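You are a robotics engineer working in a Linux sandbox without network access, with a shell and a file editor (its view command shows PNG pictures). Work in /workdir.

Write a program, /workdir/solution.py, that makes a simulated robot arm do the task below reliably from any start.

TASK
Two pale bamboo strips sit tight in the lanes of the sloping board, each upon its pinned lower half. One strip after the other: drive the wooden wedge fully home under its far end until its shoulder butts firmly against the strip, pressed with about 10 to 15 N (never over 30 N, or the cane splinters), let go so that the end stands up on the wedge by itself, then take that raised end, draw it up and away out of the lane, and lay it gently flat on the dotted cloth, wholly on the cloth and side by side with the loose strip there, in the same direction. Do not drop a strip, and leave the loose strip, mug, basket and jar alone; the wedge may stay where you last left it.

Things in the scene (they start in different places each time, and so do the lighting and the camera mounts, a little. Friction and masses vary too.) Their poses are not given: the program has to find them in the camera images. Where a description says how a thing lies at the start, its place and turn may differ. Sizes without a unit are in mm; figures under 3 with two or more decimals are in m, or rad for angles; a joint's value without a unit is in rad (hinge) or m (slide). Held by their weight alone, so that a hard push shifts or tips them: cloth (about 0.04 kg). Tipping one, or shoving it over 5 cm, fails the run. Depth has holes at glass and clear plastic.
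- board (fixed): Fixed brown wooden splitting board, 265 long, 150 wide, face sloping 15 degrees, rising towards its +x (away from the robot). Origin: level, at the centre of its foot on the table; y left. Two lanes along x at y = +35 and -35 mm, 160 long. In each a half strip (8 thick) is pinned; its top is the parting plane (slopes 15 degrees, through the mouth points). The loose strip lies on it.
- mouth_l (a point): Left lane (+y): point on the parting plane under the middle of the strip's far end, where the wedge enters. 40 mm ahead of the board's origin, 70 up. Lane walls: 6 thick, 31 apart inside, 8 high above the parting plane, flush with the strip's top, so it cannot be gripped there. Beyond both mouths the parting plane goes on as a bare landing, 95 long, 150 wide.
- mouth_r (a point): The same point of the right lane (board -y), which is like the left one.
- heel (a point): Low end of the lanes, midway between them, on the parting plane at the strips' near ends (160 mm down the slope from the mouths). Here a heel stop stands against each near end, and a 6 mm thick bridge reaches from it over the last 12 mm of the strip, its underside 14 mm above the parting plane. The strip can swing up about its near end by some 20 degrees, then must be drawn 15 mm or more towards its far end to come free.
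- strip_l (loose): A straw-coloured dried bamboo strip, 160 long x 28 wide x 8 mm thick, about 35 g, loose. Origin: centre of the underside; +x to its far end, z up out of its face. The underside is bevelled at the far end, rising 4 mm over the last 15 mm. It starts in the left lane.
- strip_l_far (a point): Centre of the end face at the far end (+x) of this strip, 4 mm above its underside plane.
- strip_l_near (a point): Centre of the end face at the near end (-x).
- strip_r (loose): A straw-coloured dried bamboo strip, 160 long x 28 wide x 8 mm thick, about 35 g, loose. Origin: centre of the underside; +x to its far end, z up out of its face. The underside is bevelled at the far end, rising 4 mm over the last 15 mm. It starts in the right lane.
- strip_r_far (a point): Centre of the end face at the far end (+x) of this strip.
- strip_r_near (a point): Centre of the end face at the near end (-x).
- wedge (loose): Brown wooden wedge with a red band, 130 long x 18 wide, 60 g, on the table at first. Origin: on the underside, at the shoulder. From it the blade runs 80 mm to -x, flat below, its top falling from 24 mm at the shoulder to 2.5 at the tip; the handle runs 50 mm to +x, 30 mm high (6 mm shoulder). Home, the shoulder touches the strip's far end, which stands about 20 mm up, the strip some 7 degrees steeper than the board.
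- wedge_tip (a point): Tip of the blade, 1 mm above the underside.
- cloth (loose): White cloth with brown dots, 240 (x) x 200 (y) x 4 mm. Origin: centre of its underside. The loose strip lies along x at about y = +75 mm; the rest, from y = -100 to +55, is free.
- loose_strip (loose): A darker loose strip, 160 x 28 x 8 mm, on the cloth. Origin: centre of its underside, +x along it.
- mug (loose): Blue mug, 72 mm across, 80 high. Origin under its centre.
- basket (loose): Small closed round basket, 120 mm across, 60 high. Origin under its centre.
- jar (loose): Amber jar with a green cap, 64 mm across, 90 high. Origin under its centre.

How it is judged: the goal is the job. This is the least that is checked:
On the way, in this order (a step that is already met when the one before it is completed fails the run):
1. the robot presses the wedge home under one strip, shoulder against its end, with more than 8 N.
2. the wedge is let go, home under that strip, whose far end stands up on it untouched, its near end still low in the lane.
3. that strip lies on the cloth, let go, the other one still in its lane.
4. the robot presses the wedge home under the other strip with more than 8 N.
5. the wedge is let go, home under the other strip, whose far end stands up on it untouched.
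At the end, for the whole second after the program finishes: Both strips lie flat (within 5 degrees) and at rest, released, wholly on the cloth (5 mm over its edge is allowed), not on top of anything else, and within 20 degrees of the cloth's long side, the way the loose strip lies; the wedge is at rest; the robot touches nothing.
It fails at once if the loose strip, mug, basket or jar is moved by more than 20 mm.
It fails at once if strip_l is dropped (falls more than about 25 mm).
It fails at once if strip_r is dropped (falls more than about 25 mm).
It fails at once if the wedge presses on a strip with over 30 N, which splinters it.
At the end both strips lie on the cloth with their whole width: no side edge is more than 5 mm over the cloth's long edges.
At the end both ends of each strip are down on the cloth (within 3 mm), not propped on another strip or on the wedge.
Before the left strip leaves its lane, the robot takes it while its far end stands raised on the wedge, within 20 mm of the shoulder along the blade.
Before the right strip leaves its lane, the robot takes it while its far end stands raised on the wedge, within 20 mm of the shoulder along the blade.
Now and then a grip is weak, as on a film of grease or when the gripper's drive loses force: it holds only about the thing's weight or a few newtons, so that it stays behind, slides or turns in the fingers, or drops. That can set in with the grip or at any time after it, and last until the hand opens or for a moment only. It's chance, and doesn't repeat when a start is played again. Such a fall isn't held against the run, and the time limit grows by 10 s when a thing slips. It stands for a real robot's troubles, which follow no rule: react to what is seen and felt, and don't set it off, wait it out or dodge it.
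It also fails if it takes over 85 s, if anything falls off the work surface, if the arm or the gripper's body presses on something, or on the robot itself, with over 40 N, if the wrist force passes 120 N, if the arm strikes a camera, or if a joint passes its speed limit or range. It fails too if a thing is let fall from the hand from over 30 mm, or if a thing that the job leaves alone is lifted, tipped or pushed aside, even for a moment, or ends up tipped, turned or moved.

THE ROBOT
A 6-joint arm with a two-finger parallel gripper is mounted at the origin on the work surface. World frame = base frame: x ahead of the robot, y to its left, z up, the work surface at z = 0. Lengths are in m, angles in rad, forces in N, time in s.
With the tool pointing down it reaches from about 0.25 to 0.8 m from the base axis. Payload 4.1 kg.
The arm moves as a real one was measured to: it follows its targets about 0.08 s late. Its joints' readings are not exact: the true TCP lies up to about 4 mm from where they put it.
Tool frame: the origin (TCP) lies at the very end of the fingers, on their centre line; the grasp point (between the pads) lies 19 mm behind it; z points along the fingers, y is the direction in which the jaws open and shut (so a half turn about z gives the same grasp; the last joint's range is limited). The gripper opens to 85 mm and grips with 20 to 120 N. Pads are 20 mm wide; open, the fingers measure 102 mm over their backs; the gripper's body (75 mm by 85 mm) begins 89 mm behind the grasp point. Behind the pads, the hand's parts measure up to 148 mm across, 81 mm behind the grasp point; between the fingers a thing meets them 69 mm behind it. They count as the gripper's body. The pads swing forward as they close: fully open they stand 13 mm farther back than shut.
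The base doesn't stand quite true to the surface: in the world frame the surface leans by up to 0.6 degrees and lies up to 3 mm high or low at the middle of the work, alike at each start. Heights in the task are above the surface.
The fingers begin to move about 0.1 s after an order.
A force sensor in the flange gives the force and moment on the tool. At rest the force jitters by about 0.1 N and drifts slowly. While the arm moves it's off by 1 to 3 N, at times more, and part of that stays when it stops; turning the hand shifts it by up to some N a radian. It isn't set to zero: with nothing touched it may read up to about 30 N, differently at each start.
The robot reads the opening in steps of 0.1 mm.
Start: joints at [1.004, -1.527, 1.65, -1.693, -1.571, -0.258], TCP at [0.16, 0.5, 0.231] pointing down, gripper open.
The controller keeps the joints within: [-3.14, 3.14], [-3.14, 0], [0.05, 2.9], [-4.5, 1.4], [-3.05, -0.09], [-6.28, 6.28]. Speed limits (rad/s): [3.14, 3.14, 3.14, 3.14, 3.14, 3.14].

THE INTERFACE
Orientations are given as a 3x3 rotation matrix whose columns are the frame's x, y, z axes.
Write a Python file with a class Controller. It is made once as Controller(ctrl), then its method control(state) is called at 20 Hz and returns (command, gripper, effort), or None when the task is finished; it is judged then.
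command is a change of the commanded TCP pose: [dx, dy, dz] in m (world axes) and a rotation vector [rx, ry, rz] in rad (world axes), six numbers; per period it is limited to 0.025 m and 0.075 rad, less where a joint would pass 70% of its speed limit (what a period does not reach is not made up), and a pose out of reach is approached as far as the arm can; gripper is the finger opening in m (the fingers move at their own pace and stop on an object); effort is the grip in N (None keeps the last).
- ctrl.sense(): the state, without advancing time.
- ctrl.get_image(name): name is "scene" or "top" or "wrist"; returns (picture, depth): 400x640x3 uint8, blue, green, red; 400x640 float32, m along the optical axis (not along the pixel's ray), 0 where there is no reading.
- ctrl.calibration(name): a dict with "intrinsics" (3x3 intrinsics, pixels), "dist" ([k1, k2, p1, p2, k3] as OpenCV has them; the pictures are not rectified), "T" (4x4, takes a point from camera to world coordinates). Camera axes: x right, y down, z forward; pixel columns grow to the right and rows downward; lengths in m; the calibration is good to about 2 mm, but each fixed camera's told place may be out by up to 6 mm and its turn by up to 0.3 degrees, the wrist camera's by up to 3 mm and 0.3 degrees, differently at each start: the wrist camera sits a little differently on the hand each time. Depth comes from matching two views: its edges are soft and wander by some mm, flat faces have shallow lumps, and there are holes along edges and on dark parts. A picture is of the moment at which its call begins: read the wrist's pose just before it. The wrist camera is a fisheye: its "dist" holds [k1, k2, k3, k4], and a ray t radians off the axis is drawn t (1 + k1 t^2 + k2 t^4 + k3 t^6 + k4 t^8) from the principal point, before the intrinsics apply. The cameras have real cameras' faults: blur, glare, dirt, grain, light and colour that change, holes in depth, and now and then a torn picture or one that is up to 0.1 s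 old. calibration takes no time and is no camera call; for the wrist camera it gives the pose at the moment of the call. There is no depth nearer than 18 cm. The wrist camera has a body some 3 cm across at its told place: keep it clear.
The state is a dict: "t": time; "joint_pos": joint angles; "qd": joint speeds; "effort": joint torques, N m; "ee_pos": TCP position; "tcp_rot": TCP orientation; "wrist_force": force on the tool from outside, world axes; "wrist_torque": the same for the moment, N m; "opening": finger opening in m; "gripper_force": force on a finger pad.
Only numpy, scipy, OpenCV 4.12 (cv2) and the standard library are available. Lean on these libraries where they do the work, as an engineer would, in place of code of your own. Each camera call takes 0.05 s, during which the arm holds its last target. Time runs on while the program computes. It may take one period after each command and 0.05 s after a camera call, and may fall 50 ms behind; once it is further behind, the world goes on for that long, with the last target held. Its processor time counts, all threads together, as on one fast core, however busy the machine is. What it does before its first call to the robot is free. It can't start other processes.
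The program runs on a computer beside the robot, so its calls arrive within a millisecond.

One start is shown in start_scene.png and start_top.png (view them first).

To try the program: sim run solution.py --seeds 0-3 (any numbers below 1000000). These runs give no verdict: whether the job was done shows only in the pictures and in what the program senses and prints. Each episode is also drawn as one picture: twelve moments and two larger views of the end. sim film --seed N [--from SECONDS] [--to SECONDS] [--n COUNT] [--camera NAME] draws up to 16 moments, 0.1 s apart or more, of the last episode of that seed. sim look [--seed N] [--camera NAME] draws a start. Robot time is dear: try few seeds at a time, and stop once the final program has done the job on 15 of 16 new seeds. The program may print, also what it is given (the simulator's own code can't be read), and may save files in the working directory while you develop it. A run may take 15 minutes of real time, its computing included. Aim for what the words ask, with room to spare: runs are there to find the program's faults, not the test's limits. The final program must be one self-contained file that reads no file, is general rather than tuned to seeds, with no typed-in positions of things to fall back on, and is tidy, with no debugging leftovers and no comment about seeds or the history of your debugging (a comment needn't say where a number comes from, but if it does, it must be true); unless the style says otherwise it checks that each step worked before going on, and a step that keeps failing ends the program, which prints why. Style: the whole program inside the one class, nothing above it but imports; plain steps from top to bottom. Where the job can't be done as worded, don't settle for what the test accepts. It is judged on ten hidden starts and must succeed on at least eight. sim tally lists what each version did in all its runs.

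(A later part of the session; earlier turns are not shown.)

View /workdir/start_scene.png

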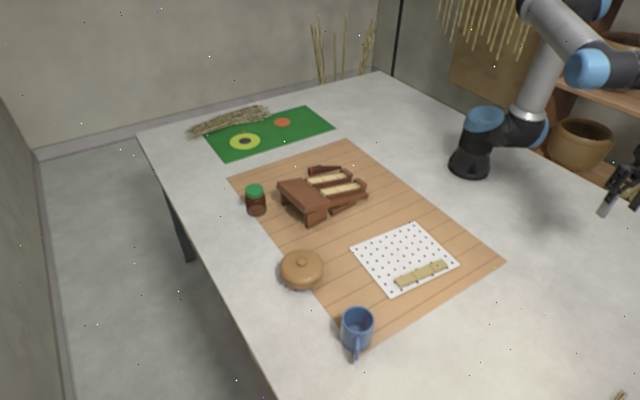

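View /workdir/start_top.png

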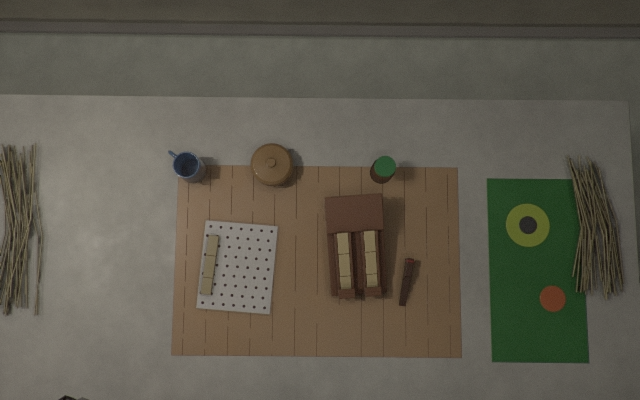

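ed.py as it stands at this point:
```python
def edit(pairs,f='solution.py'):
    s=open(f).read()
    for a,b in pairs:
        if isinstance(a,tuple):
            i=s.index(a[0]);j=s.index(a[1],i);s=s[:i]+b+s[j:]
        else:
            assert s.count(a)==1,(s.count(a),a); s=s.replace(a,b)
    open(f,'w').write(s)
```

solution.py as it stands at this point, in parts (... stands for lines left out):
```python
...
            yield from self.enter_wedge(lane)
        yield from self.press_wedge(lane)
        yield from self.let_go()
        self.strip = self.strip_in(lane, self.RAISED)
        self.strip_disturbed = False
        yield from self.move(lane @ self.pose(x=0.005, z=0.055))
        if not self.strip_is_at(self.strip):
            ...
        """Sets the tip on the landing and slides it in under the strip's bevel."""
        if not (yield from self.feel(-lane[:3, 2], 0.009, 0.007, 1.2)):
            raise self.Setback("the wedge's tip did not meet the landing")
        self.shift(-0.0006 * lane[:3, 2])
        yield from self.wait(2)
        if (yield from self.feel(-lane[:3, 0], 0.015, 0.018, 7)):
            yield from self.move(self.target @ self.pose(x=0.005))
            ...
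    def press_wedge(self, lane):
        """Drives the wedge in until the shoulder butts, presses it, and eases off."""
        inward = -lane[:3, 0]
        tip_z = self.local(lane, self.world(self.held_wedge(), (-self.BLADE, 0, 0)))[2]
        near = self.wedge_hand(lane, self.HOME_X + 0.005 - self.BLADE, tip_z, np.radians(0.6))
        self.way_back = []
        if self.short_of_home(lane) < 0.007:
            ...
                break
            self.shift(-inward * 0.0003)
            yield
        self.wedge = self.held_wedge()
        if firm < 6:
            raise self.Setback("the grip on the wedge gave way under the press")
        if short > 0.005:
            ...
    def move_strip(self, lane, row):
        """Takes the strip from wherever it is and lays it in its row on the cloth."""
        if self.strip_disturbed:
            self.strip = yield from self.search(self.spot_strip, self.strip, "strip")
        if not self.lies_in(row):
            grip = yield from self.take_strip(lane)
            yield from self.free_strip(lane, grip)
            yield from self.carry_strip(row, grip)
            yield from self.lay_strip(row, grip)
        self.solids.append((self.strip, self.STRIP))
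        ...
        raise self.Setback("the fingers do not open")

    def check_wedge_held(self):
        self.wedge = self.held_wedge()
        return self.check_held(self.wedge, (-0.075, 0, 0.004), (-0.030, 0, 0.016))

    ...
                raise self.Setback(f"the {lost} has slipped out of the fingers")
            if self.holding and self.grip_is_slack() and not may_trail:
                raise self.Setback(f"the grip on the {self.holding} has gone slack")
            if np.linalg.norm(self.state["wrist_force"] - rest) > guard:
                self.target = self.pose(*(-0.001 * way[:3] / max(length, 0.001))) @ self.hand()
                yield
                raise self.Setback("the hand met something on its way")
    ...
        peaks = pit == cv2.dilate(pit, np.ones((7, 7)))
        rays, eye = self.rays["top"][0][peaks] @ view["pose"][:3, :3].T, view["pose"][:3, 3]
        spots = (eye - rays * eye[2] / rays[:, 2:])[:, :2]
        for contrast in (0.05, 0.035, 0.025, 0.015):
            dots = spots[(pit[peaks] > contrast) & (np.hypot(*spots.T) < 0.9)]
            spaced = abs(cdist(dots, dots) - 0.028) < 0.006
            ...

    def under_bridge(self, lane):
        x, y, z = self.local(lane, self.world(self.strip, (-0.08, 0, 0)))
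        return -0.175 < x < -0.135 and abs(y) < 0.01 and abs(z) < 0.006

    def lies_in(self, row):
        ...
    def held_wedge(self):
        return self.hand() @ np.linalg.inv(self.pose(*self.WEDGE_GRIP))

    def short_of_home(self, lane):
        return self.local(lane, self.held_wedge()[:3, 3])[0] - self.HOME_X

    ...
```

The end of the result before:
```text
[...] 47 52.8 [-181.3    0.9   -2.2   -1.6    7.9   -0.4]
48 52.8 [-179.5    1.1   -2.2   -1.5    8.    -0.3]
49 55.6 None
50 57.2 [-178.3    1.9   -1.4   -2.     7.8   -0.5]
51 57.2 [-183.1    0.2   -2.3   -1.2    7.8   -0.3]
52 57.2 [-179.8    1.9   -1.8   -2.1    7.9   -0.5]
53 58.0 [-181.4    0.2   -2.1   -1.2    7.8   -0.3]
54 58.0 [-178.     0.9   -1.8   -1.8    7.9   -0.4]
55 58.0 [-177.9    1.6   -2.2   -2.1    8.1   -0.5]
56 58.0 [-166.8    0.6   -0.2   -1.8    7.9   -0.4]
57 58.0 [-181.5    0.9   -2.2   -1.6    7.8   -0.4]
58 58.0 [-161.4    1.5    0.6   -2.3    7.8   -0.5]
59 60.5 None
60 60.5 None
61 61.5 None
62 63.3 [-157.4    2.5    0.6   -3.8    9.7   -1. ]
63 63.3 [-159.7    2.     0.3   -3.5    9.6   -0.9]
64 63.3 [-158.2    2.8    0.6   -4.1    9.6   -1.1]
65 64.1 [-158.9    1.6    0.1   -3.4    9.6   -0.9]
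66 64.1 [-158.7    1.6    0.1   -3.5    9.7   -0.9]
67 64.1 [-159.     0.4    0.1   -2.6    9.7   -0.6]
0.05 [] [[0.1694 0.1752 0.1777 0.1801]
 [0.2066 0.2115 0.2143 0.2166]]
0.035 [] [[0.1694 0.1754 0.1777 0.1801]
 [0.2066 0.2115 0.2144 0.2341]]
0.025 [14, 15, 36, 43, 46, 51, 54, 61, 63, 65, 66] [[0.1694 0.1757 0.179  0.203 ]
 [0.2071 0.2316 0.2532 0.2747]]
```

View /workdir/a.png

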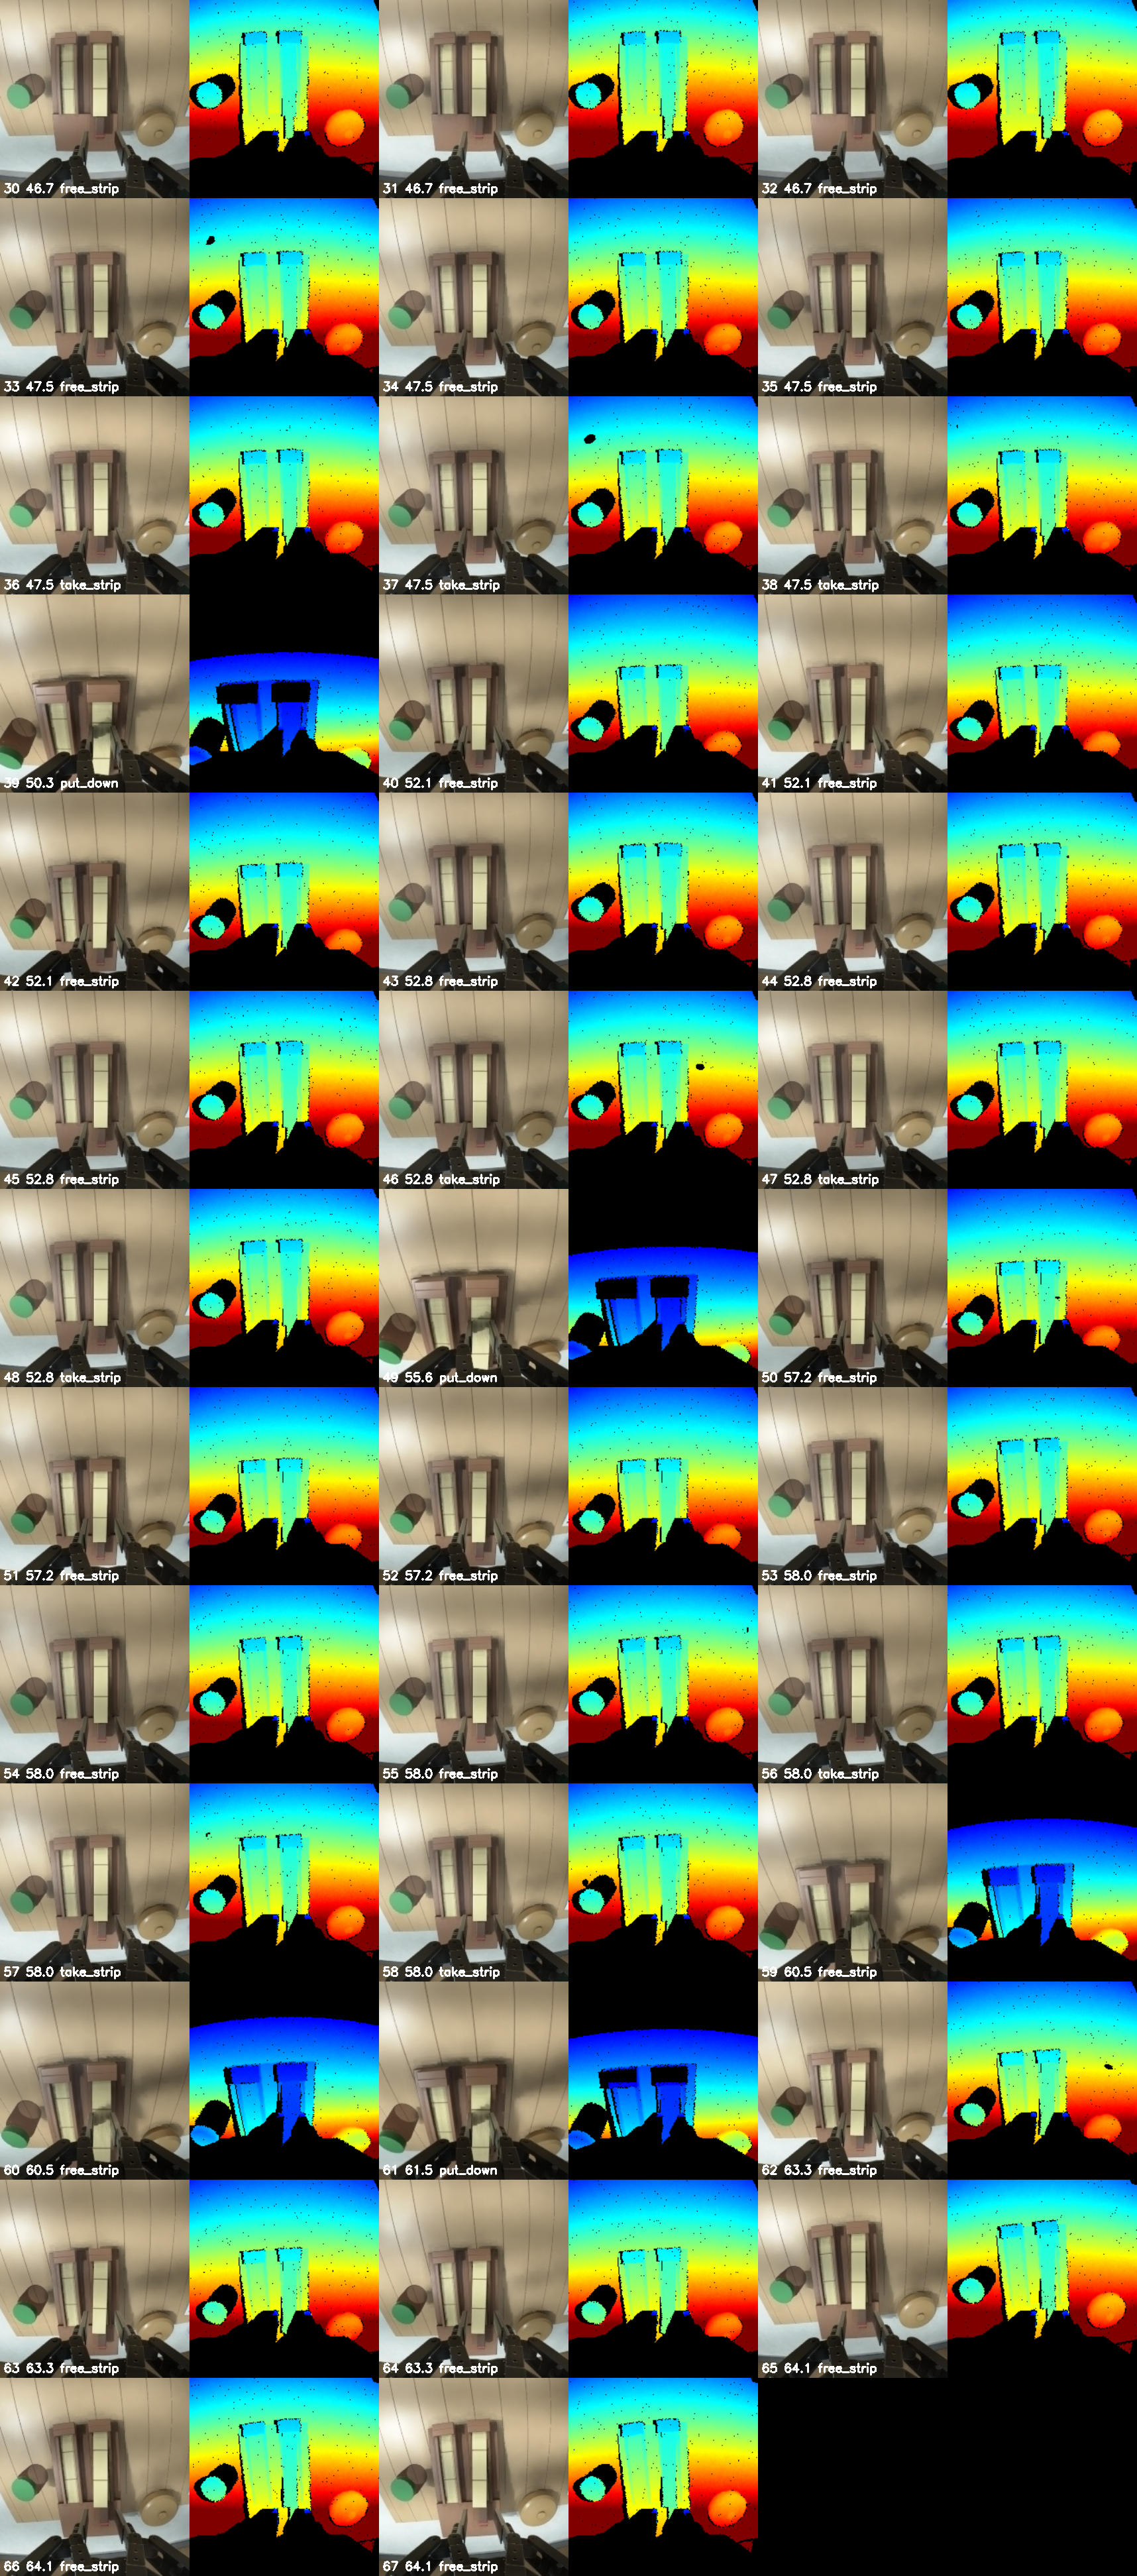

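```bash
cd /workdir; python3 - <<'E'
from ed import edit
edit([
("""        self.wedge = self.held_wedge()
        if firm""","        if firm"),
("""        self.strip = self.strip_in(lane, self.RAISED)
""","""        self.wedge = lane @ self.pose(x=self.HOME_X)
        self.strip = self.strip_in(lane, self.RAISED)
"""),
("""        self.shift(-0.0006 * lane[:3, 2])
""","""        if self.tip_height(lane) > 0.003:
            raise self.Setback("the wedge has sagged in the fingers")
        self.shift(-0.0006 * lane[:3, 2])
"""),
("        tip_z = self.local(lane, self.world(self.held_wedge(), (-self.BLADE, 0, 0)))[2]\n","        tip_z = self.tip_height(lane)\n"),
("    def short_of_home(",'''    def tip_height(self, lane):
        return self.local(lane, self.world(self.held_wedge(), (-self.BLADE, 0, 0)))[2]

    def short_of_home('''),
("""self.spot_strip, self.strip, "strip")
""","""self.spot_strip, self.strip, "strip")
            raised = self.strip_in(lane, self.RAISED)
            if self.under_bridge(lane) and self.strip_is_at(raised):
                self.strip = raised
"""),
("return -0.175 < x < -0.135","return -0.19 < x < -0.135"),
("""            if np.linalg.norm(self.state["wrist_force"] - rest) > guard:
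""","""            calm = [rest, self.unloaded] if self.holding else [rest]
            if np.linalg.norm(self.state["wrist_force"] - calm, axis=1).min() > guard:
"""),
("(0.05, 0.035, 0.025, 0.015)","(0.05, 0.04, 0.03, 0.02)"),
])
E
cat solution.py; awk 'length>101' solution.py
```

```bash
cd /workdir; sed -n 255,500p solution.py
```

```text
import cv2
import numpy as np
from scipy import ndimage
from scipy.optimize import least_squares
from scipy.sparse.csgraph import connected_components
from scipy.spatial import KDTree
from scipy.spatial.distance import cdist
from scipy.spatial.transform import Rotation
from scipy.special import expit


class Controller:
    """Wedges two bamboo strips out of their lanes and lays them on the cloth.

    The job is a generator that yields once per control period. Poses are 4x4
    matrices. The hand's frame lies at the fingertips with z up along the fingers
    and the wrist camera on its -x side, above whatever is held. The board's frame
    lies on the parting plane between the mouths, with x up the slope.
    """

    class Setback(Exception):
        """A step did not work."""

    DT = 0.05
    TRIES = 6
    UP = np.array([0.0, 0.0, 1.0])

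    SLOPE = np.radians(15)
    LANE_Y = 0.035
    LANE_LENGTH = 0.160
    BLADE = 0.080
    HOME_X = -0.002                 # the shoulder's place on the board when home
    RAISED = np.radians(7.9)        # a strip's angle to the board on the wedge
    SWUNG = np.radians(15)          # its angle while it is drawn over the handle
    PRESS = 11.5                    # N, on top of the wedge's sliding friction
    ROW_PITCH = 0.053               # between neighbouring strips on the cloth

    OPEN = 0.040
    OPEN_SETBACK = 0.0015           # the fingertips stand back by this at OPEN
    WEDGE_GRIP = (0.021, 0.0, 0.006)

    # Boxes, as (low corner, high corner) in the frame of their thing.
    STRIP = ((-0.080, -0.014, 0.0), (0.080, 0.014, 0.008))
    CLOTH = ((-0.120, -0.100, 0.0), (0.120, 0.100, 0.004))
    HANDLE = ((0.0, -0.009, 0.0), (0.050, 0.009, 0.030))
    WEDGE = ((-0.080, -0.009, 0.0), (0.050, 0.009, 0.030))
    PARTING_PLANE = ((-0.160, -0.075, 0.0), (0.095, 0.075, 0.0))
    OVER_LANE = ((-0.160, -0.020, 0.0), (0.0, 0.020, 0.035))
    BOARD = (((-0.185, -0.076, -0.100), (0.096, 0.076, -0.008)),
             ((0.0, -0.076, -0.100), (0.096, 0.076, 0.0)),
             ((-0.160, 0.013, -0.010), (0.0, 0.057, 0.008)),
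             ((-0.160, -0.057, -0.010), (0.0, -0.013, 0.008)),
             ((-0.173, 0.013, -0.010), (-0.148, 0.057, 0.020)),
             ((-0.173, -0.057, -0.010), (-0.148, -0.013, 0.020)))

    def __init__(self, ctrl):
        cv2.setNumThreads(1)
        self.ctrl = ctrl
        self.state = None
        self.tool = np.diag([-1.0, 1.0, -1.0, 1.0])    # the TCP in the hand's frame
        self.target = self.sent = None
        self.opening, self.effort = self.OPEN, 60
        self.holding = None         # "wedge" or "strip"
        self.gripped_at = self.unloaded = None    # the hand's pose and force before the grip
        self.dropped_at = None      # roughly where a load was left after a setback
        self.way_back = []          # poses to go through, last first, if the grip fails
        self.rays = {}
        self.table = self.board = self.cloth = self.wedge = self.strip = None
        self.solids = []            # (pose, box) of everything known to lie still
        self.wedged_lane = None     # the lane whose strip has the blade under it
        self.strip_disturbed = False
        self.height_known = self.centre_known = False
        self.steps = self.job()

    def control(self, state):
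        self.state = state
        if self.target is None:
            self.target = self.sent = self.hand()
        try:
            next(self.steps)
        except StopIteration:
            return None
        except self.Setback as why:
            print(f"Stopped: {why}")
            return None
        old, new = self.sent @ self.tool, self.target @ self.tool
        self.sent = self.target
        turn = Rotation.from_matrix(new[:3, :3] @ old[:3, :3].T).as_rotvec()
        return np.r_[new[:3, 3] - old[:3, 3], turn], self.opening, self.effort

    # ---------------------------------------------------------------- the job

    def job(self):
        yield from self.attempt(self.survey)
        rows = yield from self.attempt(self.measure_cloth)
        yield from self.attempt(self.measure_board)
        # The lane farther from the cloth goes first, so no strip crosses an empty lane.
        side = np.sign(self.local(self.board, self.cloth[:3, 3])[1])
        for y, row in zip((-side * self.LANE_Y, side * self.LANE_Y), rows):
            lane = self.board @ self.pose(y=y)
            yield from self.attempt(self.raise_strip, lane)
            yield from self.attempt(self.move_strip, lane, row)
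        if not all(self.strip_is_at(pose) for pose, _ in self.solids[-2:]):
            raise self.Setback("a strip no longer lies where it was laid")
        print("Both strips lie on the cloth.")

    def attempt(self, step, *args):
        """Runs a step; after a setback, empties the hand and starts the step again."""
        for _ in range(self.TRIES):
            try:
                return (yield from step(*args))
            except self.Setback as why:
                reason = f"{step.__name__}: {why}"
                print(f"{self.state['t']:.1f} s, {reason}")
            yield from self.wait(3)
            if self.holding:
                yield from self.put_down()
            if self.opening == 0:
                self.dropped_at = self.hand() @ self.pose(x=-0.04, z=-0.005)
                yield from self.let_go()
        raise self.Setback(f"{reason} ({self.TRIES} tries)")

    def survey(self):
        """Finds the board and the cloth roughly, from the top camera."""
        view = self.look("top", careful=True)
        self.board = self.spot_board(view)
        self.cloth = self.spot_cloth(view)
        yield

    def measure_cloth(self):
        """Measures the cloth from close by and returns the two places for the strips."""
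        yield from self.travel(self.level(self.cloth, 0.14) @ self.pose(x=0.07))
        points = self.look("wrist", careful=True)["cloud"]
        fits = [self.fit_relief(points, self.cloth @ self.pose(yaw=yaw), self.cloth_relief,
                                ((-0.145, -0.125, -0.015), (0.145, 0.125, 0.025)))
                for yaw in (0, np.pi)]
        cloth, share = max(fits, key=lambda fit: fit[1])
        loose, loose_share = self.fit_relief(
            points, cloth @ self.pose(y=0.075, z=0.004), self.strip_relief,
            ((-0.105, -0.040, -0.002), (0.105, 0.022, 0.015)))
        if min(share, loose_share) < 0.7:
            self.cloth = self.spot_cloth(self.look("top"))
            raise self.Setback("the cloth with its loose strip is not where it seemed to be")
        self.cloth = self.outward(cloth)
        self.solids += [(cloth, self.CLOTH), (loose, self.STRIP)]
        y = self.local(self.cloth, loose[:3, 3])[1]
        return [self.cloth @ self.pose(y=y - np.sign(y) * k * self.ROW_PITCH, z=0.004)
                for k in (1, 2)]

    def measure_board(self):
        """Measures the board from close by, and looks out for the wedge from there."""
        yield from self.travel(self.level(self.board, 0.15) @ self.pose(x=0.04))
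        view = self.look("wrist", careful=True)
        board, share = self.fit_relief(view["cloud"], self.board, self.board_relief,
                                       ((-0.166, -0.068, -0.025), (0.060, 0.068, 0.035)))
        if share < 0.7:
            self.board = self.spot_board(self.look("top"))
            raise self.Setback("the board is not where it seemed to be")
        self.board = board
        self.solids += [(board, box) for box in self.BOARD]
        self.wedge = self.spot_wedge(view)

    def raise_strip(self, lane):
        """Leaves the wedge home under the lane's strip, with the strip's end up on it."""
        yield from self.take_wedge()
        if self.wedged_lane is None:
            yield from self.carry_wedge(lane)
            yield from self.enter_wedge(lane)
        yield from self.press_wedge(lane)
        yield from self.let_go()
        self.wedge = lane @ self.pose(x=self.HOME_X)
        self.strip = self.strip_in(lane, self.RAISED)
        self.strip_disturbed = False
        yield from self.move(lane @ self.pose(x=0.005, z=0.055))
        if not self.strip_is_at(self.strip):
            raise self.Setback("the strip's end does not stand up on the wedge")

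    def take_wedge(self):
        """Finds the wedge and grips it by the handle."""
        self.wedge = yield from self.search(self.spot_wedge, self.wedge, "wedge")
        if self.wedge[2, 2] < 0.8:
            raise self.Setback("the wedge has fallen over")
        if self.wedged_lane is not None:
            x, y, z = self.local(self.wedged_lane, self.world(self.wedge, (-self.BLADE, 0, 0)))
            if x > -0.005 or abs(y) > 0.012 or z > 0.006:
                self.wedged_lane = None
            else:    # it cannot be farther in than home
                self.wedge = self.wedge @ self.pose(x=max(self.HOME_X - self.BLADE - x, 0))
        grip = self.wedge @ self.pose(*self.WEDGE_GRIP)
        yield from self.move(grip @ self.pose(z=0.032), settle=0)
        yield from self.move(grip, speed=0.1, guard=10, settle=2)
        if not self.height_known:
            yield from self.calibrate_height()
            yield from self.move(grip, guard=40, settle=2)
        yield from self.grasp("wedge", 0.018, 60)

    def carry_wedge(self, lane):
        """Brings the wedge over the landing, nose down, its tip just short of the mouth."""
        start = self.target
        ready = self.wedge_hand(lane, 0.007, 0.005, np.radians(1.2))
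        landed = self.wedge_hand(lane, 0.003, 0.001)
        x, y, z = self.local(self.board, self.wedge[:3, 3])
        if abs(z) < 0.004 and abs(y) < 0.07 and self.wedge[:3, 0] @ self.board[:3, 0] > 0.99:
            # It lies on the parting plane: back out along it and cross the landing.
            track = self.board @ self.pose(y=y)
            yield from self.move(self.wedge_hand(track, x - self.BLADE, 0.004), settle=0)
            self.way_back = []
            yield from self.move(self.wedge_hand(track, 0.007, 0.004), speed=0.2, guard=8)
            self.check_wedge_held()
        else:
            yield from self.move(self.pose(z=0.02) @ start)
            self.check_wedge_held()
            # High enough for the tip to clear the jar, which may stand on the way.
            over = self.wedge_hand(lane, -0.04, 0.045, -self.SLOPE / 2)
            top = self.level(start, over[2, 3] + 0.008) @ self.pose(rise=self.SLOPE / 2)
            self.way_back = []
            yield from self.move(top)
            self.calibrate_centre(self.check_wedge_held())
            self.way_back = [top]
            yield from self.move(over, guard=8)
            behind = ready @ self.pose(z=0.012)
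            self.way_back = [landed, behind]
            self.check_wedge_held()
            yield from self.move(behind, guard=8, settle=0, may_trail=True)
        self.way_back = [landed]
        yield from self.move(ready, speed=0.2, guard=8, may_trail=True)
        self.check_wedge_held()

    def enter_wedge(self, lane):
        """Sets the tip on the landing and slides it in under the strip's bevel."""
        if not (yield from self.feel(-lane[:3, 2], 0.009, 0.007, 1.2)):
            raise self.Setback("the wedge's tip did not meet the landing")
        if self.tip_height(lane) > 0.003:
            raise self.Setback("the wedge has sagged in the fingers")
        self.shift(-0.0006 * lane[:3, 2])
        yield from self.wait(2)
        if (yield from self.feel(-lane[:3, 0], 0.015, 0.018, 7)):
            yield from self.move(self.target @ self.pose(x=0.005))
            raise self.Setback("the wedge's tip caught at the mouth")
        self.wedged_lane = lane

    def press_wedge(self, lane):
        """Drives the wedge in until the shoulder butts, presses it, and eases off."""
        inward = -lane[:3, 0]
        tip_z = self.tip_height(lane)
        near = self.wedge_hand(lane, self.HOME_X + 0.005 - self.BLADE, tip_z, np.radians(0.6))
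        self.way_back = []
        if self.short_of_home(lane) < 0.007:
            yield from self.move(self.pose(*(-0.002 * inward)) @ near, settle=0)
        yield from self.move(near, speed=0.06, guard=8, settle=2)
        sliding = yield from self.steady_force()
        force, firm = 0.0, 0
        for _ in range(80):
            self.shift(inward * np.clip(0.00008 * (self.PRESS - force), -0.0004, 0.0004))
            yield
            force = (sliding - self.state["wrist_force"]) @ inward
            firm = firm + 1 if abs(force - self.PRESS) < 1 else 0
            if firm == 6 or self.grip_is_slack() or self.short_of_home(lane) < -0.006:
                break
        short = self.short_of_home(lane)
        for _ in range(20):
            if (sliding - self.state["wrist_force"]) @ inward < 5:
                break
            self.shift(-inward * 0.0003)
            yield
        if firm < 6:
            raise self.Setback("the grip on the wedge gave way under the press")
        if short > 0.005:
            raise self.Setback("the wedge stuck short of home")

    def move_strip(self, lane, row):
        """Takes the strip from wherever it is and lays it in its row on the cloth."""
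        if self.strip_disturbed:
            self.strip = yield from self.search(self.spot_strip, self.strip, "strip")
            raised = self.strip_in(lane, self.RAISED)
            if self.under_bridge(lane) and self.strip_is_at(raised):
                self.strip = raised
        if not self.lies_in(row):
            grip = yield from self.take_strip(lane)
            yield from self.free_strip(lane, grip)
            yield from self.carry_strip(row, grip)
            yield from self.lay_strip(row, grip)
        self.solids.append((self.strip, self.STRIP))
        self.wedged_lane = None

    def take_strip(self, lane):
        """Grips the strip by its edges; returns the hand's pose in the strip's frame."""
        grip = self.pose(x=0.066, z=-0.0005, rise=-self.RAISED)
        if not self.under_bridge(lane):
            grip = self.free_grip(self.look("wrist", careful=True))
        self.strip_disturbed = True
        yield from self.move(self.strip @ grip @ self.pose(z=0.016), settle=0)
        yield from self.move(self.strip @ grip, speed=0.06, guard=10, settle=1)
        yield from self.grasp("strip", 0.028, 40)
        return grip

    def free_strip(self, lane, grip):
        """Swings the strip up, draws it from under the bridge and lifts it clear."""
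        clear = self.pose(z=0.026) @ self.target
        if self.under_bridge(lane):
            out = self.local(lane, self.world(self.strip, (-0.08, 0, 0)))[0] + self.LANE_LENGTH
            for x in (out + 0.002, 0.026):
                drawn = self.strip_in(lane @ self.pose(x=x, z=0.001), self.SWUNG) @ grip
                yield from self.move(drawn, speed=0.08, guard=12, settle=0)
                self.way_back.append(drawn)
            clear = self.strip_in(lane @ self.pose(x=0.026, z=0.021), self.RAISED) @ grip
< truncated lines 307-626 >
...ar past each point the camera sees; NaN where it has no reading."""
        depth = ndimage.map_coordinates(view["depth"], self.project(view, points), order=0)
        return np.where(depth > 0, depth - self.local(view["pose"], points)[:, 2], np.nan)

    def strip_is_at(self, pose):
        top = np.mgrid[-0.07:0.07:29j, -0.007:0.007:3j, 0.008:0.008:1j].reshape(3, -1).T
        for careful in (False, True):
            beyond = self.depth_beyond(self.look("wrist", careful), self.world(pose, top))
            beyond = beyond[np.isfinite(beyond)]
            if len(beyond) > 10 and np.mean(abs(beyond) < 0.003) > 0.8:
                return True
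        return False

    def spot_board(self, view):
        """Matches the board's ramp against a height map of the arm's reach."""
        cell, cloud = 0.008, view["cloud"]
        bins = np.arange(0.1, 1.0, cell), np.arange(-0.8, 0.8, cell)
        count = np.histogram2d(*cloud[:, :2].T, bins)[0]
        total = np.histogram2d(*cloud[:, :2].T, bins, weights=self.height(cloud).clip(0, 0.11))[0]
        nearest = ndimage.distance_transform_edt(count == 0, return_distances=False,
                                                 return_indices=True)
        heights = np.float32(total / np.maximum(count, 1))[tuple(nearest)]
        grid = np.dstack([*np.mgrid[-22:23, -22:23] * cell, np.zeros((45, 45))])
        matches = []
        for yaw in np.radians(np.arange(-60, 61, 4)):
            x, y, _ = self.local(self.pose(yaw=yaw), grid).transpose(2, 0, 1)
            ramp = (0.07 + (x - 0.04) * np.tan(self.SLOPE)) * self.plateau(x, y, 0.132, 0.075, 0.003)
            scores = cv2.matchTemplate(heights, np.float32(ramp), cv2.TM_CCORR)
            _, score, _, (column, row) = cv2.minMaxLoc(scores)
            matches.append((score / np.sum(ramp ** 2), bins[0][row + 22], bins[1][column + 22], yaw))
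        score, x, y, yaw = max(matches)
        if score < 0.7:
            raise self.Setback("the board is not in sight")
        foot = self.pose(x + cell / 2, y + cell / 2, yaw=yaw)
        return foot @ self.pose(x=0.04, z=0.07, rise=self.SLOPE)

    def spot_cloth(self, view):
        """Finds the cloth as the largest field of evenly spaced dark dots."""
        grey = np.log(cv2.cvtColor(view["picture"], cv2.COLOR_BGR2GRAY) + np.float32(10))
        xx, xy, yy = (ndimage.gaussian_filter(grey, 1.4, order) for order in ((0, 2), (1, 1), (2, 0)))
        pit = (xx + yy) / 2 - np.hypot((xx - yy) / 2, xy)
        peaks = pit == cv2.dilate(pit, np.ones((7, 7)))
        rays, eye = self.rays["top"][0][peaks] @ view["pose"][:3, :3].T, view["pose"][:3, 3]
        spots = (eye - rays * eye[2] / rays[:, 2:])[:, :2]
        for contrast in (0.05, 0.04, 0.03, 0.02):
            dots = spots[(pit[peaks] > contrast) & (np.hypot(*spots.T) < 0.9)]
            spaced = abs(cdist(dots, dots) - 0.028) < 0.006
            even = spaced.sum(axis=1) >= 2
            labels = connected_components(spaced & np.outer(even, even))[1]
            for label in np.flatnonzero(np.bincount(labels) >= 30):
                centre, (a, b), angle = cv2.minAreaRect(np.float32(dots[labels == label]))
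                if 0.13 < min(a, b) < 0.19 < max(a, b) < 0.25:
                    return self.outward(self.pose(*centre, yaw=np.radians(angle + 90 * (b > a))))
        raise self.Setback("the cloth is not in sight")

    def spot_wedge(self, view):
        hidden = None
        if self.wedged_lane is not None:
            hidden = self.box_distance(self.local(self.wedged_lane, view["cloud"]), self.OVER_LANE)
        fits = []
        for points, frame in self.long_things(view, hidden, 0.035, 0.15):
            on_board = self.height(points).min() > 0.025
            support = self.board if on_board else self.table_pose()
            starts = []
            for sign in (1, -1):
                x, y, _ = sign * frame[:3, 0] @ support[:3, :3]
                flat = support @ self.pose(yaw=np.arctan2(y, x))
                along, across, up = self.local(flat, points).T
                butt = np.percentile(along, 99)
                handle = along > butt - 0.045
                top = flat @ self.pose(butt - 0.05, np.mean(np.percentile(across[handle], (3, 97))),
                                       np.percentile(up[handle], 85))
                starts.append(top @ self.pose(z=-0.030))
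                if hidden is not None and on_board:
                    break
                starts += [top @ self.pose(z=-0.009, roll=roll) @ self.pose(z=-0.015)
                           for roll in (-np.pi / 2, np.pi / 2)]
            pose, on = self.fit_solid(points, starts, self.wedge_distance)
            x, y, z, yaw, rise, roll = self.coordinates(np.linalg.inv(support) @ pose)
            if abs(z) < 0.003 and abs(rise) < 0.05 and abs(roll) < 0.15:
                pose = support @ self.pose(x, y, yaw=yaw)
            along, _, up = self.local(pose, points).T
            if hidden is not None and np.any(up > 0.026):
                # With the blade hidden, only the handle's end tells how far in it is.
                pose = pose @ self.pose(x=np.percentile(along[up > 0.026], 99) - 0.049)
            fits.append((pose, on))
        return self.best(fits)

    def spot_strip(self, view):
        hidden = self.wedge_distance(self.local(self.wedge, view["cloud"]))
        fits = []
        for points, frame in self.long_things(view, hidden, 0.10, 0.19):
            pose, on = self.fit_solid(points, [frame @ self.pose(z=-0.008)], self.strip_top_distance)
            low, high = np.percentile(self.local(pose, points)[:, 0], (1, 99))
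            gaps = self.clearance(self.world(pose, [(low, 0, 0.008), (high, 0, 0.008)]))
            middle = (low + high) / 2
            if abs(gaps[1] - gaps[0]) > 0.005:
                # The low end of a propped strip may be lost in a lane: go by the raised one.
                middle = high - 0.078 if gaps[1] > gaps[0] else low + 0.078
            *place, roll = self.coordinates(pose @ self.pose(x=middle))
            fits.append((self.pose(*place, roll if abs(roll) > 0.12 else 0.0), on))
        return self.best(fits)

    def spot_hanging_end(self, view):
        """The free end of a load that has turned down between the fingers, if there is one."""
        near = self.local(self.hand(), view["cloud"])
        reach = np.linalg.norm(near, axis=1)
        chosen = (abs(near[:, 1]) < 0.008) & (reach > 0.04) & (reach < 0.165)
        chosen[chosen] = self.clearance(view["cloud"][chosen]) > 0.004
        if chosen.sum() < 30:
            return None
        return np.median(view["cloud"][chosen & (reach >= np.percentile(reach[chosen], 92))], axis=0)

    def long_things(self, view, hidden, shortest, longest):
        """Yields the points and a rough top frame of each slim thing that is not yet known."""
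        cloud = view["cloud"]
        new = (self.height(cloud) > 0.004) & (self.local(self.hand(), cloud)[:, 2] < -0.012)
        if hidden is not None:
            new &= hidden > 0.004
        new[new] = self.clearance(cloud[new]) > 0.004
        mask = np.zeros(view["valid"].shape, np.uint8)
        mask[view["valid"]] = new
        mask = cv2.morphologyEx(mask, cv2.MORPH_OPEN, np.ones((3, 3)))
        cloud = cloud[mask[view["valid"]] > 0]
        cells, cell_of = np.unique(np.round(cloud / 0.005), axis=0, return_inverse=True)
        tree = KDTree(cells)
        labels = connected_components(tree.sparse_distance_matrix(tree, 1.8))[1][cell_of]
        for label in np.flatnonzero(np.bincount(labels) > 60):
            points = cloud[labels == label]
            points = points[::len(points) // 600 + 1]
            along, _, normal = np.linalg.svd(points - points.mean(axis=0), full_matrices=False)[2]
            along, normal = along * np.sign(along[0]), normal * np.sign(normal[2])
            frame = np.eye(4)
            frame[:3, :3] = np.c_[along, np.cross(normal, along), normal]
            low, high = np.percentile(self.local(frame, points), (1, 99), axis=0)
            frame[:3, 3] = frame[:3, :3] @ (low + high) / 2
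            if shortest < (high - low)[0] < longest and (high - low)[1] < 0.048:
                yield points, frame

    def fit_solid(self, points, starts, distance):
        """Fits a solid's surface to points; returns its pose, and which points lie on it."""
        def misfit(change, start):
            gaps = distance(self.local(start @ self.pose(*change), points))
            return np.r_[gaps, 0.02 * change]

        starts.sort(key=lambda start: np.minimum(abs(misfit(np.zeros(6), start)), 0.01).sum())
        fits = [(least_squares(misfit, np.zeros(6), args=(start,), loss="soft_l1", f_scale=0.001,
                               x_scale=[0.01] * 3 + [0.2] * 3, max_nfev=12), start)
                for start in starts[:2]]
        fit, start = min(fits, key=lambda pair: pair[0].cost)
        return start @ self.pose(*fit.x), abs(fit.fun[:-6]) < 0.0025

    @staticmethod
    def best(fits):
        good = [(pose, on.sum()) for pose, on in fits if on.mean() > 0.7]
        return max(good, key=lambda fit: fit[1])[0] if good else None

    def fit_relief(self, cloud, pose, relief, box):
        """Fits a height model to the points in a box; returns its pose and the share that fits."""
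        def misfit(change, points, blur):
            x, y, z = self.local(self.pose(*change), points).T
            return z - relief(x, y, blur)

        cloud = cloud[self.box_distance(self.local(pose, cloud), box) < 0.03]
        for blur, count in ((0.006, 800), (0.0025, 1200), (0.0008, 3000)):
            points = self.local(pose, cloud)
            points = points[self.box_distance(points, box) < 0]
            if len(points) < 300:
                return pose, 0.0
            points = np.random.default_rng(0).permutation(points)[:count]
            fit = least_squares(misfit, np.zeros(6), args=(points, blur), loss="soft_l1",
                                f_scale=blur, x_scale=[0.01] * 3 + [0.1] * 3, max_nfev=8)
            pose = pose @ self.pose(*fit.x)
        return pose, np.mean(abs(fit.fun) < 0.002)

    # --------------------------------------------------------------- geometry

    @staticmethod
    def plateau(x, y, half_x, half_y, blur):
        return expit((half_x - abs(x)) / blur) * expit((half_y - abs(y)) / blur)

    def strip_relief(self, x, y, blur):
        return 0.008 * self.plateau(x, y, 0.080, 0.014, blur)

    def cloth_relief(self, x, y, blur):
        return 0.004 * self.plateau(x, y, 0.12, 0.10, blur) + self.strip_relief(x, y - 0.075, blur)

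    def board_relief(self, x, y, blur):
        lanes = expit((0.0215 - abs(abs(y) - self.LANE_Y)) / blur)
        below_mouths, bridge = expit(-x / blur), expit((-0.148 - x) / blur)
        return below_mouths * (0.016 * lanes - 0.008) + 0.012 * lanes * bridge

    def blade_top(self, x):
        return 0.024 + x * 0.0215 / self.BLADE

    @staticmethod
    def box_distance(points, box):
        x, y, z = np.maximum(box[0] - points, points - box[1]).T
        return np.maximum(np.maximum(x, y), z)

    @staticmethod
    def strip_top_distance(points):
        """Distance from a strip's top face, signed by the side of it."""
        beside = np.linalg.norm(np.maximum(abs(points[:, :2]) - (0.080, 0.012), 0), axis=1)
        above = points[:, 2] - 0.008
        return np.copysign(np.hypot(beside, above), above)

    def wedge_distance(self, points):
        blade = np.maximum(self.box_distance(points, self.WEDGE),
                           points[:, 2] - self.blade_top(points[:, 0]))
        return np.minimum(blade, self.box_distance(points, self.HANDLE))

    def height(self, points):
        return points[..., 2] - points[..., :2] @ self.table[:2] - self.table[2]

    def table_pose(self):
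        return self.pose(z=self.table[2], rise=self.table[0], roll=self.table[1])

    def clearance(self, points):
        """Each point's distance from the table and from the things known to lie still."""
        gaps = [self.box_distance(self.local(pose, points), box) for pose, box in self.solids]
        return np.min([self.height(points)] + gaps, axis=0)

    def strip_in(self, lane, angle):
        """A strip's pose when it is swung up by an angle about its near end."""
        return lane @ self.pose(x=-self.LANE_LENGTH, rise=angle) @ self.pose(x=self.LANE_LENGTH / 2)

    def under_bridge(self, lane):
        x, y, z = self.local(lane, self.world(self.strip, (-0.08, 0, 0)))
        return -0.19 < x < -0.135 and abs(y) < 0.01 and abs(z) < 0.006

    def lies_in(self, row):
        ends = self.local(row, self.world(self.strip, [(-0.08, 0, 0), (0.08, 0, 0)]))
        return np.all(abs(ends) < (0.105, 0.008, 0.002)) and self.strip[:3, 2] @ row[:3, 2] > 0.998

    def wedge_hand(self, lane, x, z, nose_down=0.0):
        """The hand's pose that puts the held wedge's tip at (x, z) of a lane."""
        return (lane @ self.pose(x=x, z=z, rise=nose_down)
                @ self.pose(x=self.BLADE) @ self.pose(*self.WEDGE_GRIP))

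    def held_wedge(self):
        return self.hand() @ np.linalg.inv(self.pose(*self.WEDGE_GRIP))

    def tip_height(self, lane):
        return self.local(lane, self.world(self.held_wedge(), (-self.BLADE, 0, 0)))[2]

    def short_of_home(self, lane):
        return self.local(lane, self.held_wedge()[:3, 3])[0] - self.HOME_X

    def above(self, thing):
        """The hand's pose from which the wrist camera sees the whole of a wedge or strip."""
        x, y, z, yaw, rise, _ = self.coordinates(thing)
        return self.pose(x, y, z, yaw, np.clip(rise, -0.3, 0.3)) @ self.pose(x=0.07, z=0.085)

    def hand(self):
        tcp = np.eye(4)
        tcp[:3, :3], tcp[:3, 3] = self.state["tcp_rot"], self.state["ee_pos"]
        return tcp @ np.linalg.inv(self.tool)

    def level(self, pose, z):
        x, y, _, yaw, _, _ = self.coordinates(pose)
        return self.pose(x, y, z, yaw)

    def outward(self, pose):
        """The pose or its half turn, whichever has x pointing away from the robot."""
        return pose if pose[0, 0] > 0 else pose @ self.pose(yaw=np.pi)

    @staticmethod
    def pose(x=0.0, y=0.0, z=0.0, yaw=0.0, rise=0.0, roll=0.0):
        pose = np.eye(4)
        pose[:3, :3] = Rotation.from_euler("ZYX", [yaw, -rise, roll]).as_matrix()
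        pose[:3, 3] = x, y, z
        return pose

    @staticmethod
    def coordinates(pose):
        """The inverse of pose(), with the yaw in the span that the last joint can turn through."""
        yaw, pitch, roll = Rotation.from_matrix(pose[:3, :3]).as_euler("ZYX")
        return np.r_[pose[:3, 3], yaw - 2 * np.pi * (yaw > 2.0), -pitch, roll]

    @staticmethod
    def world(pose, points):
        return np.asarray(points) @ pose[:3, :3].T + pose[:3, 3]

    @staticmethod
    def local(pose, points):
        return (np.asarray(points) - pose[:3, 3]) @ pose[:3, :3]
        xx, xy, yy = (ndimage.gaussian_filter(grey, 1.4, order) for order in ((0, 2), (1, 1), (2, 0)))
```

```text
            yield
            force = (sliding - self.state["wrist_force"]) @ inward
            firm = firm + 1 if abs(force - self.PRESS) < 1 else 0
            if firm == 6 or self.grip_is_slack() or self.short_of_home(lane) < -0.006:
                break
        short = self.short_of_home(lane)
        for _ in range(20):
            if (sliding - self.state["wrist_force"]) @ inward < 5:
                break
            self.shift(-inward * 0.0003)
            yield
        if firm < 6:
            raise self.Setback("the grip on the wedge gave way under the press")
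        if short > 0.005:
            raise self.Setback("the wedge stuck short of home")

    def move_strip(self, lane, row):
        """Takes the strip from wherever it is and lays it in its row on the cloth."""
        if self.strip_disturbed:
            self.strip = yield from self.search(self.spot_strip, self.strip, "strip")
            raised = self.strip_in(lane, self.RAISED)
            if self.under_bridge(lane) and self.strip_is_at(raised):
                self.strip = raised
        if not self.lies_in(row):
            grip = yield from self.take_strip(lane)
            yield from self.free_strip(lane, grip)
            yield from self.carry_strip(row, grip)
            yield from self.lay_strip(row, grip)
        self.solids.append((self.strip, self.STRIP))
        self.wedged_lane = None

    def take_strip(self, lane):
        """Grips the strip by its edges; returns the hand's pose in the strip's frame."""
        grip = self.pose(x=0.066, z=-0.0005, rise=-self.RAISED)
        if not self.under_bridge(lane):
            grip = self.free_grip(self.look("wrist", careful=True))
        self.strip_disturbed = True
        yield from self.move(self.strip @ grip @ self.pose(z=0.016), settle=0)
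        yield from self.move(self.strip @ grip, speed=0.06, guard=10, settle=1)
        yield from self.grasp("strip", 0.028, 40)
        return grip

    def free_strip(self, lane, grip):
        """Swings the strip up, draws it from under the bridge and lifts it clear."""
        clear = self.pose(z=0.026) @ self.target
        if self.under_bridge(lane):
            out = self.local(lane, self.world(self.strip, (-0.08, 0, 0)))[0] + self.LANE_LENGTH
            for x in (out + 0.002, 0.026):
                drawn = self.strip_in(lane @ self.pose(x=x, z=0.001), self.SWUNG) @ grip
                yield from self.move(drawn, speed=0.08, guard=12, settle=0)
                self.way_back.append(drawn)
            clear = self.strip_in(lane @ self.pose(x=0.026, z=0.021), self.RAISED) @ grip
        yield from self.move(clear, speed=0.1, guard=10)
        self.check_strip_held(grip)
        self.way_back = []

    def carry_strip(self, row, grip):
        """Carries the strip low, checking that it does not trail over the cloth's edge."""
        ends = self.world(self.strip, [(-0.08, 0, 0), (0.08, 0, 0)])
        side = np.sign(self.local(self.board, row[:3, 3])[1])
        _, out, above = (self.local(self.board, ends) * (1, side, 1)).min(axis=0)
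        to_cloth = min(-side * self.local(self.cloth, ends)[:, 1]) - 0.125
        across = max(0.135 - out, to_cloth)
        if out < 0.09 and above < 0.015:
            yield from self.move(self.level(self.strip, 0.125) @ grip, settle=0)
        if across > 0:
            beside = self.pose(*(side * across * self.board[:3, 1])) @ self.target
            yield from self.move(beside, guard=8, may_trail=True)
            # A strip is put down nearer the robot, since laying it over moves the hand outward.
            self.way_back = [self.pose(*(-0.06 * self.cloth[:3, 0])) @ beside]
            self.check_strip_held(grip)
            self.way_back = []
        yield from self.move(row @ self.pose(z=0.022) @ grip, guard=10)
        self.check_strip_held(grip)

    def lay_strip(self, row, grip):
        """Lowers the strip, its free end first, until the cloth is felt; then lets go."""
        tipped = row @ self.pose(x=grip[0, 3], z=0.004, rise=0.015) @ self.pose(x=-grip[0, 3])
        yield from self.move(tipped @ grip, speed=0.06, guard=10, settle=2)
        if not (yield from self.feel(-self.UP, 0.009, 0.006, 1.5)):
            raise self.Setback("the strip did not meet the cloth")
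        self.shift(0.0002 * self.UP)
        yield from self.let_go()
        self.strip = row
        yield from self.move(self.pose(z=0.06) @ self.target)
        if not self.strip_is_at(row):
            raise self.Setback("the strip does not lie flat in its place")

    # ------------------------------------------------- gripping and recovering

    def grasp(self, name, width, effort):
        self.unloaded = self.state["wrist_force"]
        self.opening, self.effort = 0, effort
        yield from self.wait(5)
        for _ in range(15):
            before = self.state["opening"]
            yield
            if abs(self.state["opening"] - before) < 0.0003:
                break
        if not width - 0.008 < self.state["opening"] < width + 0.003:
            raise self.Setback(f"the fingers shut to {self.state['opening'] * 1000:.0f} mm")
        # The pads swing forward as they squeeze: take that load off the support.
        self.holding, self.gripped_at = name, self.target @ self.pose(z=0.0008)
        self.way_back = [self.gripped_at]
        yield from self.move(self.gripped_at, guard=40, settle=1)

    def grip_is_slack(self):
        return self.state["gripper_force"] < 0.6 * self.effort

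    def let_go(self):
        self.opening, self.holding = self.OPEN, None
        for _ in range(20):
            yield
            if self.state["opening"] > self.OPEN - 0.002:
                return
        raise self.Setback("the fingers do not open")

    def check_wedge_held(self):
        self.wedge = self.held_wedge()
        return self.check_held(self.wedge, (-0.075, 0, 0.004), (-0.030, 0, 0.016))

    def check_strip_held(self, grip):
        self.strip = self.hand() @ np.linalg.inv(grip)
        if self.grip_is_slack():
            raise self.Setback("the grip on the strip has gone slack")
        return self.check_held(self.strip, (-0.072, 0, 0.008), (-0.020, 0, 0.008))

    def check_held(self, pose, start, end):
        """Fails if the camera twice sees past a line on the held thing's top face."""
        for _ in range(2):
            view = self.look("wrist")
            beyond = self.depth_beyond(view, self.world(pose, np.linspace(start, end, 20)))
            if np.mean(beyond > 0.005) < 0.2:
                return view
        raise self.Setback(f"the {self.holding} has slid or turned in the fingers")

    def put_down(self):
        """Takes the load back if the way is known, and lowers it onto whatever is below."""
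        for pose in reversed(self.way_back):
            far = np.linalg.norm((pose - self.target)[:3, 3]) > 0.05
            if not (yield from self.try_move(pose, 0.25 if far else 0.04, 11)):
                break
        back = np.allclose(self.target, self.gripped_at, atol=0.002)
        on_board = self.holding == "wedge" and self.box_distance(
            self.local(self.board, self.held_wedge()[:3, 3]), self.PARTING_PLANE) < 0.005
        if back or on_board or not self.holding:
            return
        yield from self.wait(2)
        end = self.spot_hanging_end(self.look("wrist"))
        low = self.world(self.target, (-0.1, 0, -0.015)) if end is None else end
        height = self.target[2, 3]
        fall = max(self.room(np.linspace(self.target[:3, 3], low)) - 0.012, 0)
        yield from self.try_move(self.pose(z=-fall) @ self.target, 0.12, 6)
        low = low - (height - self.target[2, 3]) * self.UP
        if end is not None:
            yield from self.lay_over(low)
        if self.holding and (self.state["wrist_force"] - self.unloaded)[2] < 6:
            yield from self.feel(-self.UP, self.room_at_hand(low) + 0.004, 0.012, 3)

    def try_move(self, goal, speed, guard):
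        try:
            yield from self.move(goal, speed, guard, settle=1, may_trail=True)
        except self.Setback:
            return False
        return True

    def lay_over(self, end):
        """Swings the hand down about the load's low end, giving way if that end jams."""
        away = self.level(self.target, 0)[:3, 0]
        for _ in range(120):
            arm = self.target[:3, 3] - end
            outward = arm / np.linalg.norm(arm)
            angle = np.arctan2(arm[2], arm @ away)
            room = self.room_at_hand(end)
            force = self.state["wrist_force"] - self.unloaded
            down = np.linalg.norm(force) > (8 if room < 0.015 else 22)
            if down or angle < 0.03 or room < 0.004 or self.state["opening"] < 0.007:
                return
            step = np.clip(0.1 * room, 0.001, 0.004)
            give = 0.001 * (force @ outward > 6) * outward
            self.shift(step * (np.sin(angle) * away - np.cos(angle) * self.UP) + give)
            yield

    def room_at_hand(self, end):
        return self.room(np.linspace(self.target[:3, 3], end, 30)[:10])

    def room(self, points):
        """The least gap between points of the load and what it may be put down on."""
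        gaps = self.clearance(points)
        if self.holding == "strip":
            gaps = np.minimum(gaps, self.wedge_distance(self.local(self.wedge, points)))
        return gaps.min()

    def search(self, spot, guess, name):
        """Finds a loose thing with the wrist camera and measures it from straight above."""
        self.opening = self.OPEN
        if self.dropped_at is not None:
            guess, self.dropped_at = self.dropped_at, None
        lookouts = [self.level(self.board, 0.17) @ self.pose(x, y)
                    for x in (0.08, -0.08) for y in (-0.2, 0, 0.2)]
        lookouts.sort(key=lambda pose: np.linalg.norm(pose[:3, 3] - self.target[:3, 3]))
        for _ in range(10):
            if guess is not None:
                yield from self.travel(self.above(guess))
            elif lookouts:
                yield from self.travel(lookouts.pop(0))
            else:
                break
            found = spot(self.look("wrist", careful=True))
            if found is not None and guess is not None:
                change = np.linalg.inv(guess) @ found
                if np.linalg.norm(change[:3, 3]) < 0.035 and change[0, 0] > 0.9:
                    return found
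            guess = found
        raise self.Setback(f"the {name} is nowhere to be seen")

    def free_grip(self, view):
        """The grip nearest a stray strip's middle that leaves room for both fingers."""
        x, y, z = self.local(self.strip, view["cloud"]).T
        beside = (abs(y) > 0.018) & (abs(y) < 0.031) & (z < 0.06)
        for along in (0, 0.02, 0.04, 0.066, -0.02, -0.04, -0.066):
            ground = np.percentile(np.r_[z[beside & (abs(x - along) < 0.014)], 0], 93)
            if ground < 0.0045:
                return self.pose(x=along, z=max(ground, 0.0015))
        raise self.Setback("there is no room for the fingers beside the strip")

    def calibrate_height(self):
        """Touches the table beside the wedge to learn how high the camera sits on the hand."""
        yield from self.move(self.pose(z=-0.003) @ self.target, guard=10, settle=1)
        if not (yield from self.feel(-self.UP, 0.012, 0.006, 2)):
            raise self.Setback("the fingers did not meet the table")
        error = self.height(self.hand()[:3, 3]) + self.OPEN_SETBACK
        if abs(error) > 0.006:
            raise self.Setback("the fingers met something above the table")
        self.move_origin(self.pose(z=-error))
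        self.height_known = True

    def calibrate_centre(self, view):
        """Learns where the camera sees the jaws' middle, from the held blade's two edges."""
        if self.centre_known:
            return
        step, half_width = 0.00025, 36
        x, y = np.meshgrid(np.linspace(-0.072, -0.012, 30), np.arange(-60, 61) * step)
        top = np.dstack([x, y, self.blade_top(x)])
        shade = self.sample(view, self.world(self.held_wedge(), top))
        edge = np.median(np.gradient(shade, axis=0), axis=1)
```

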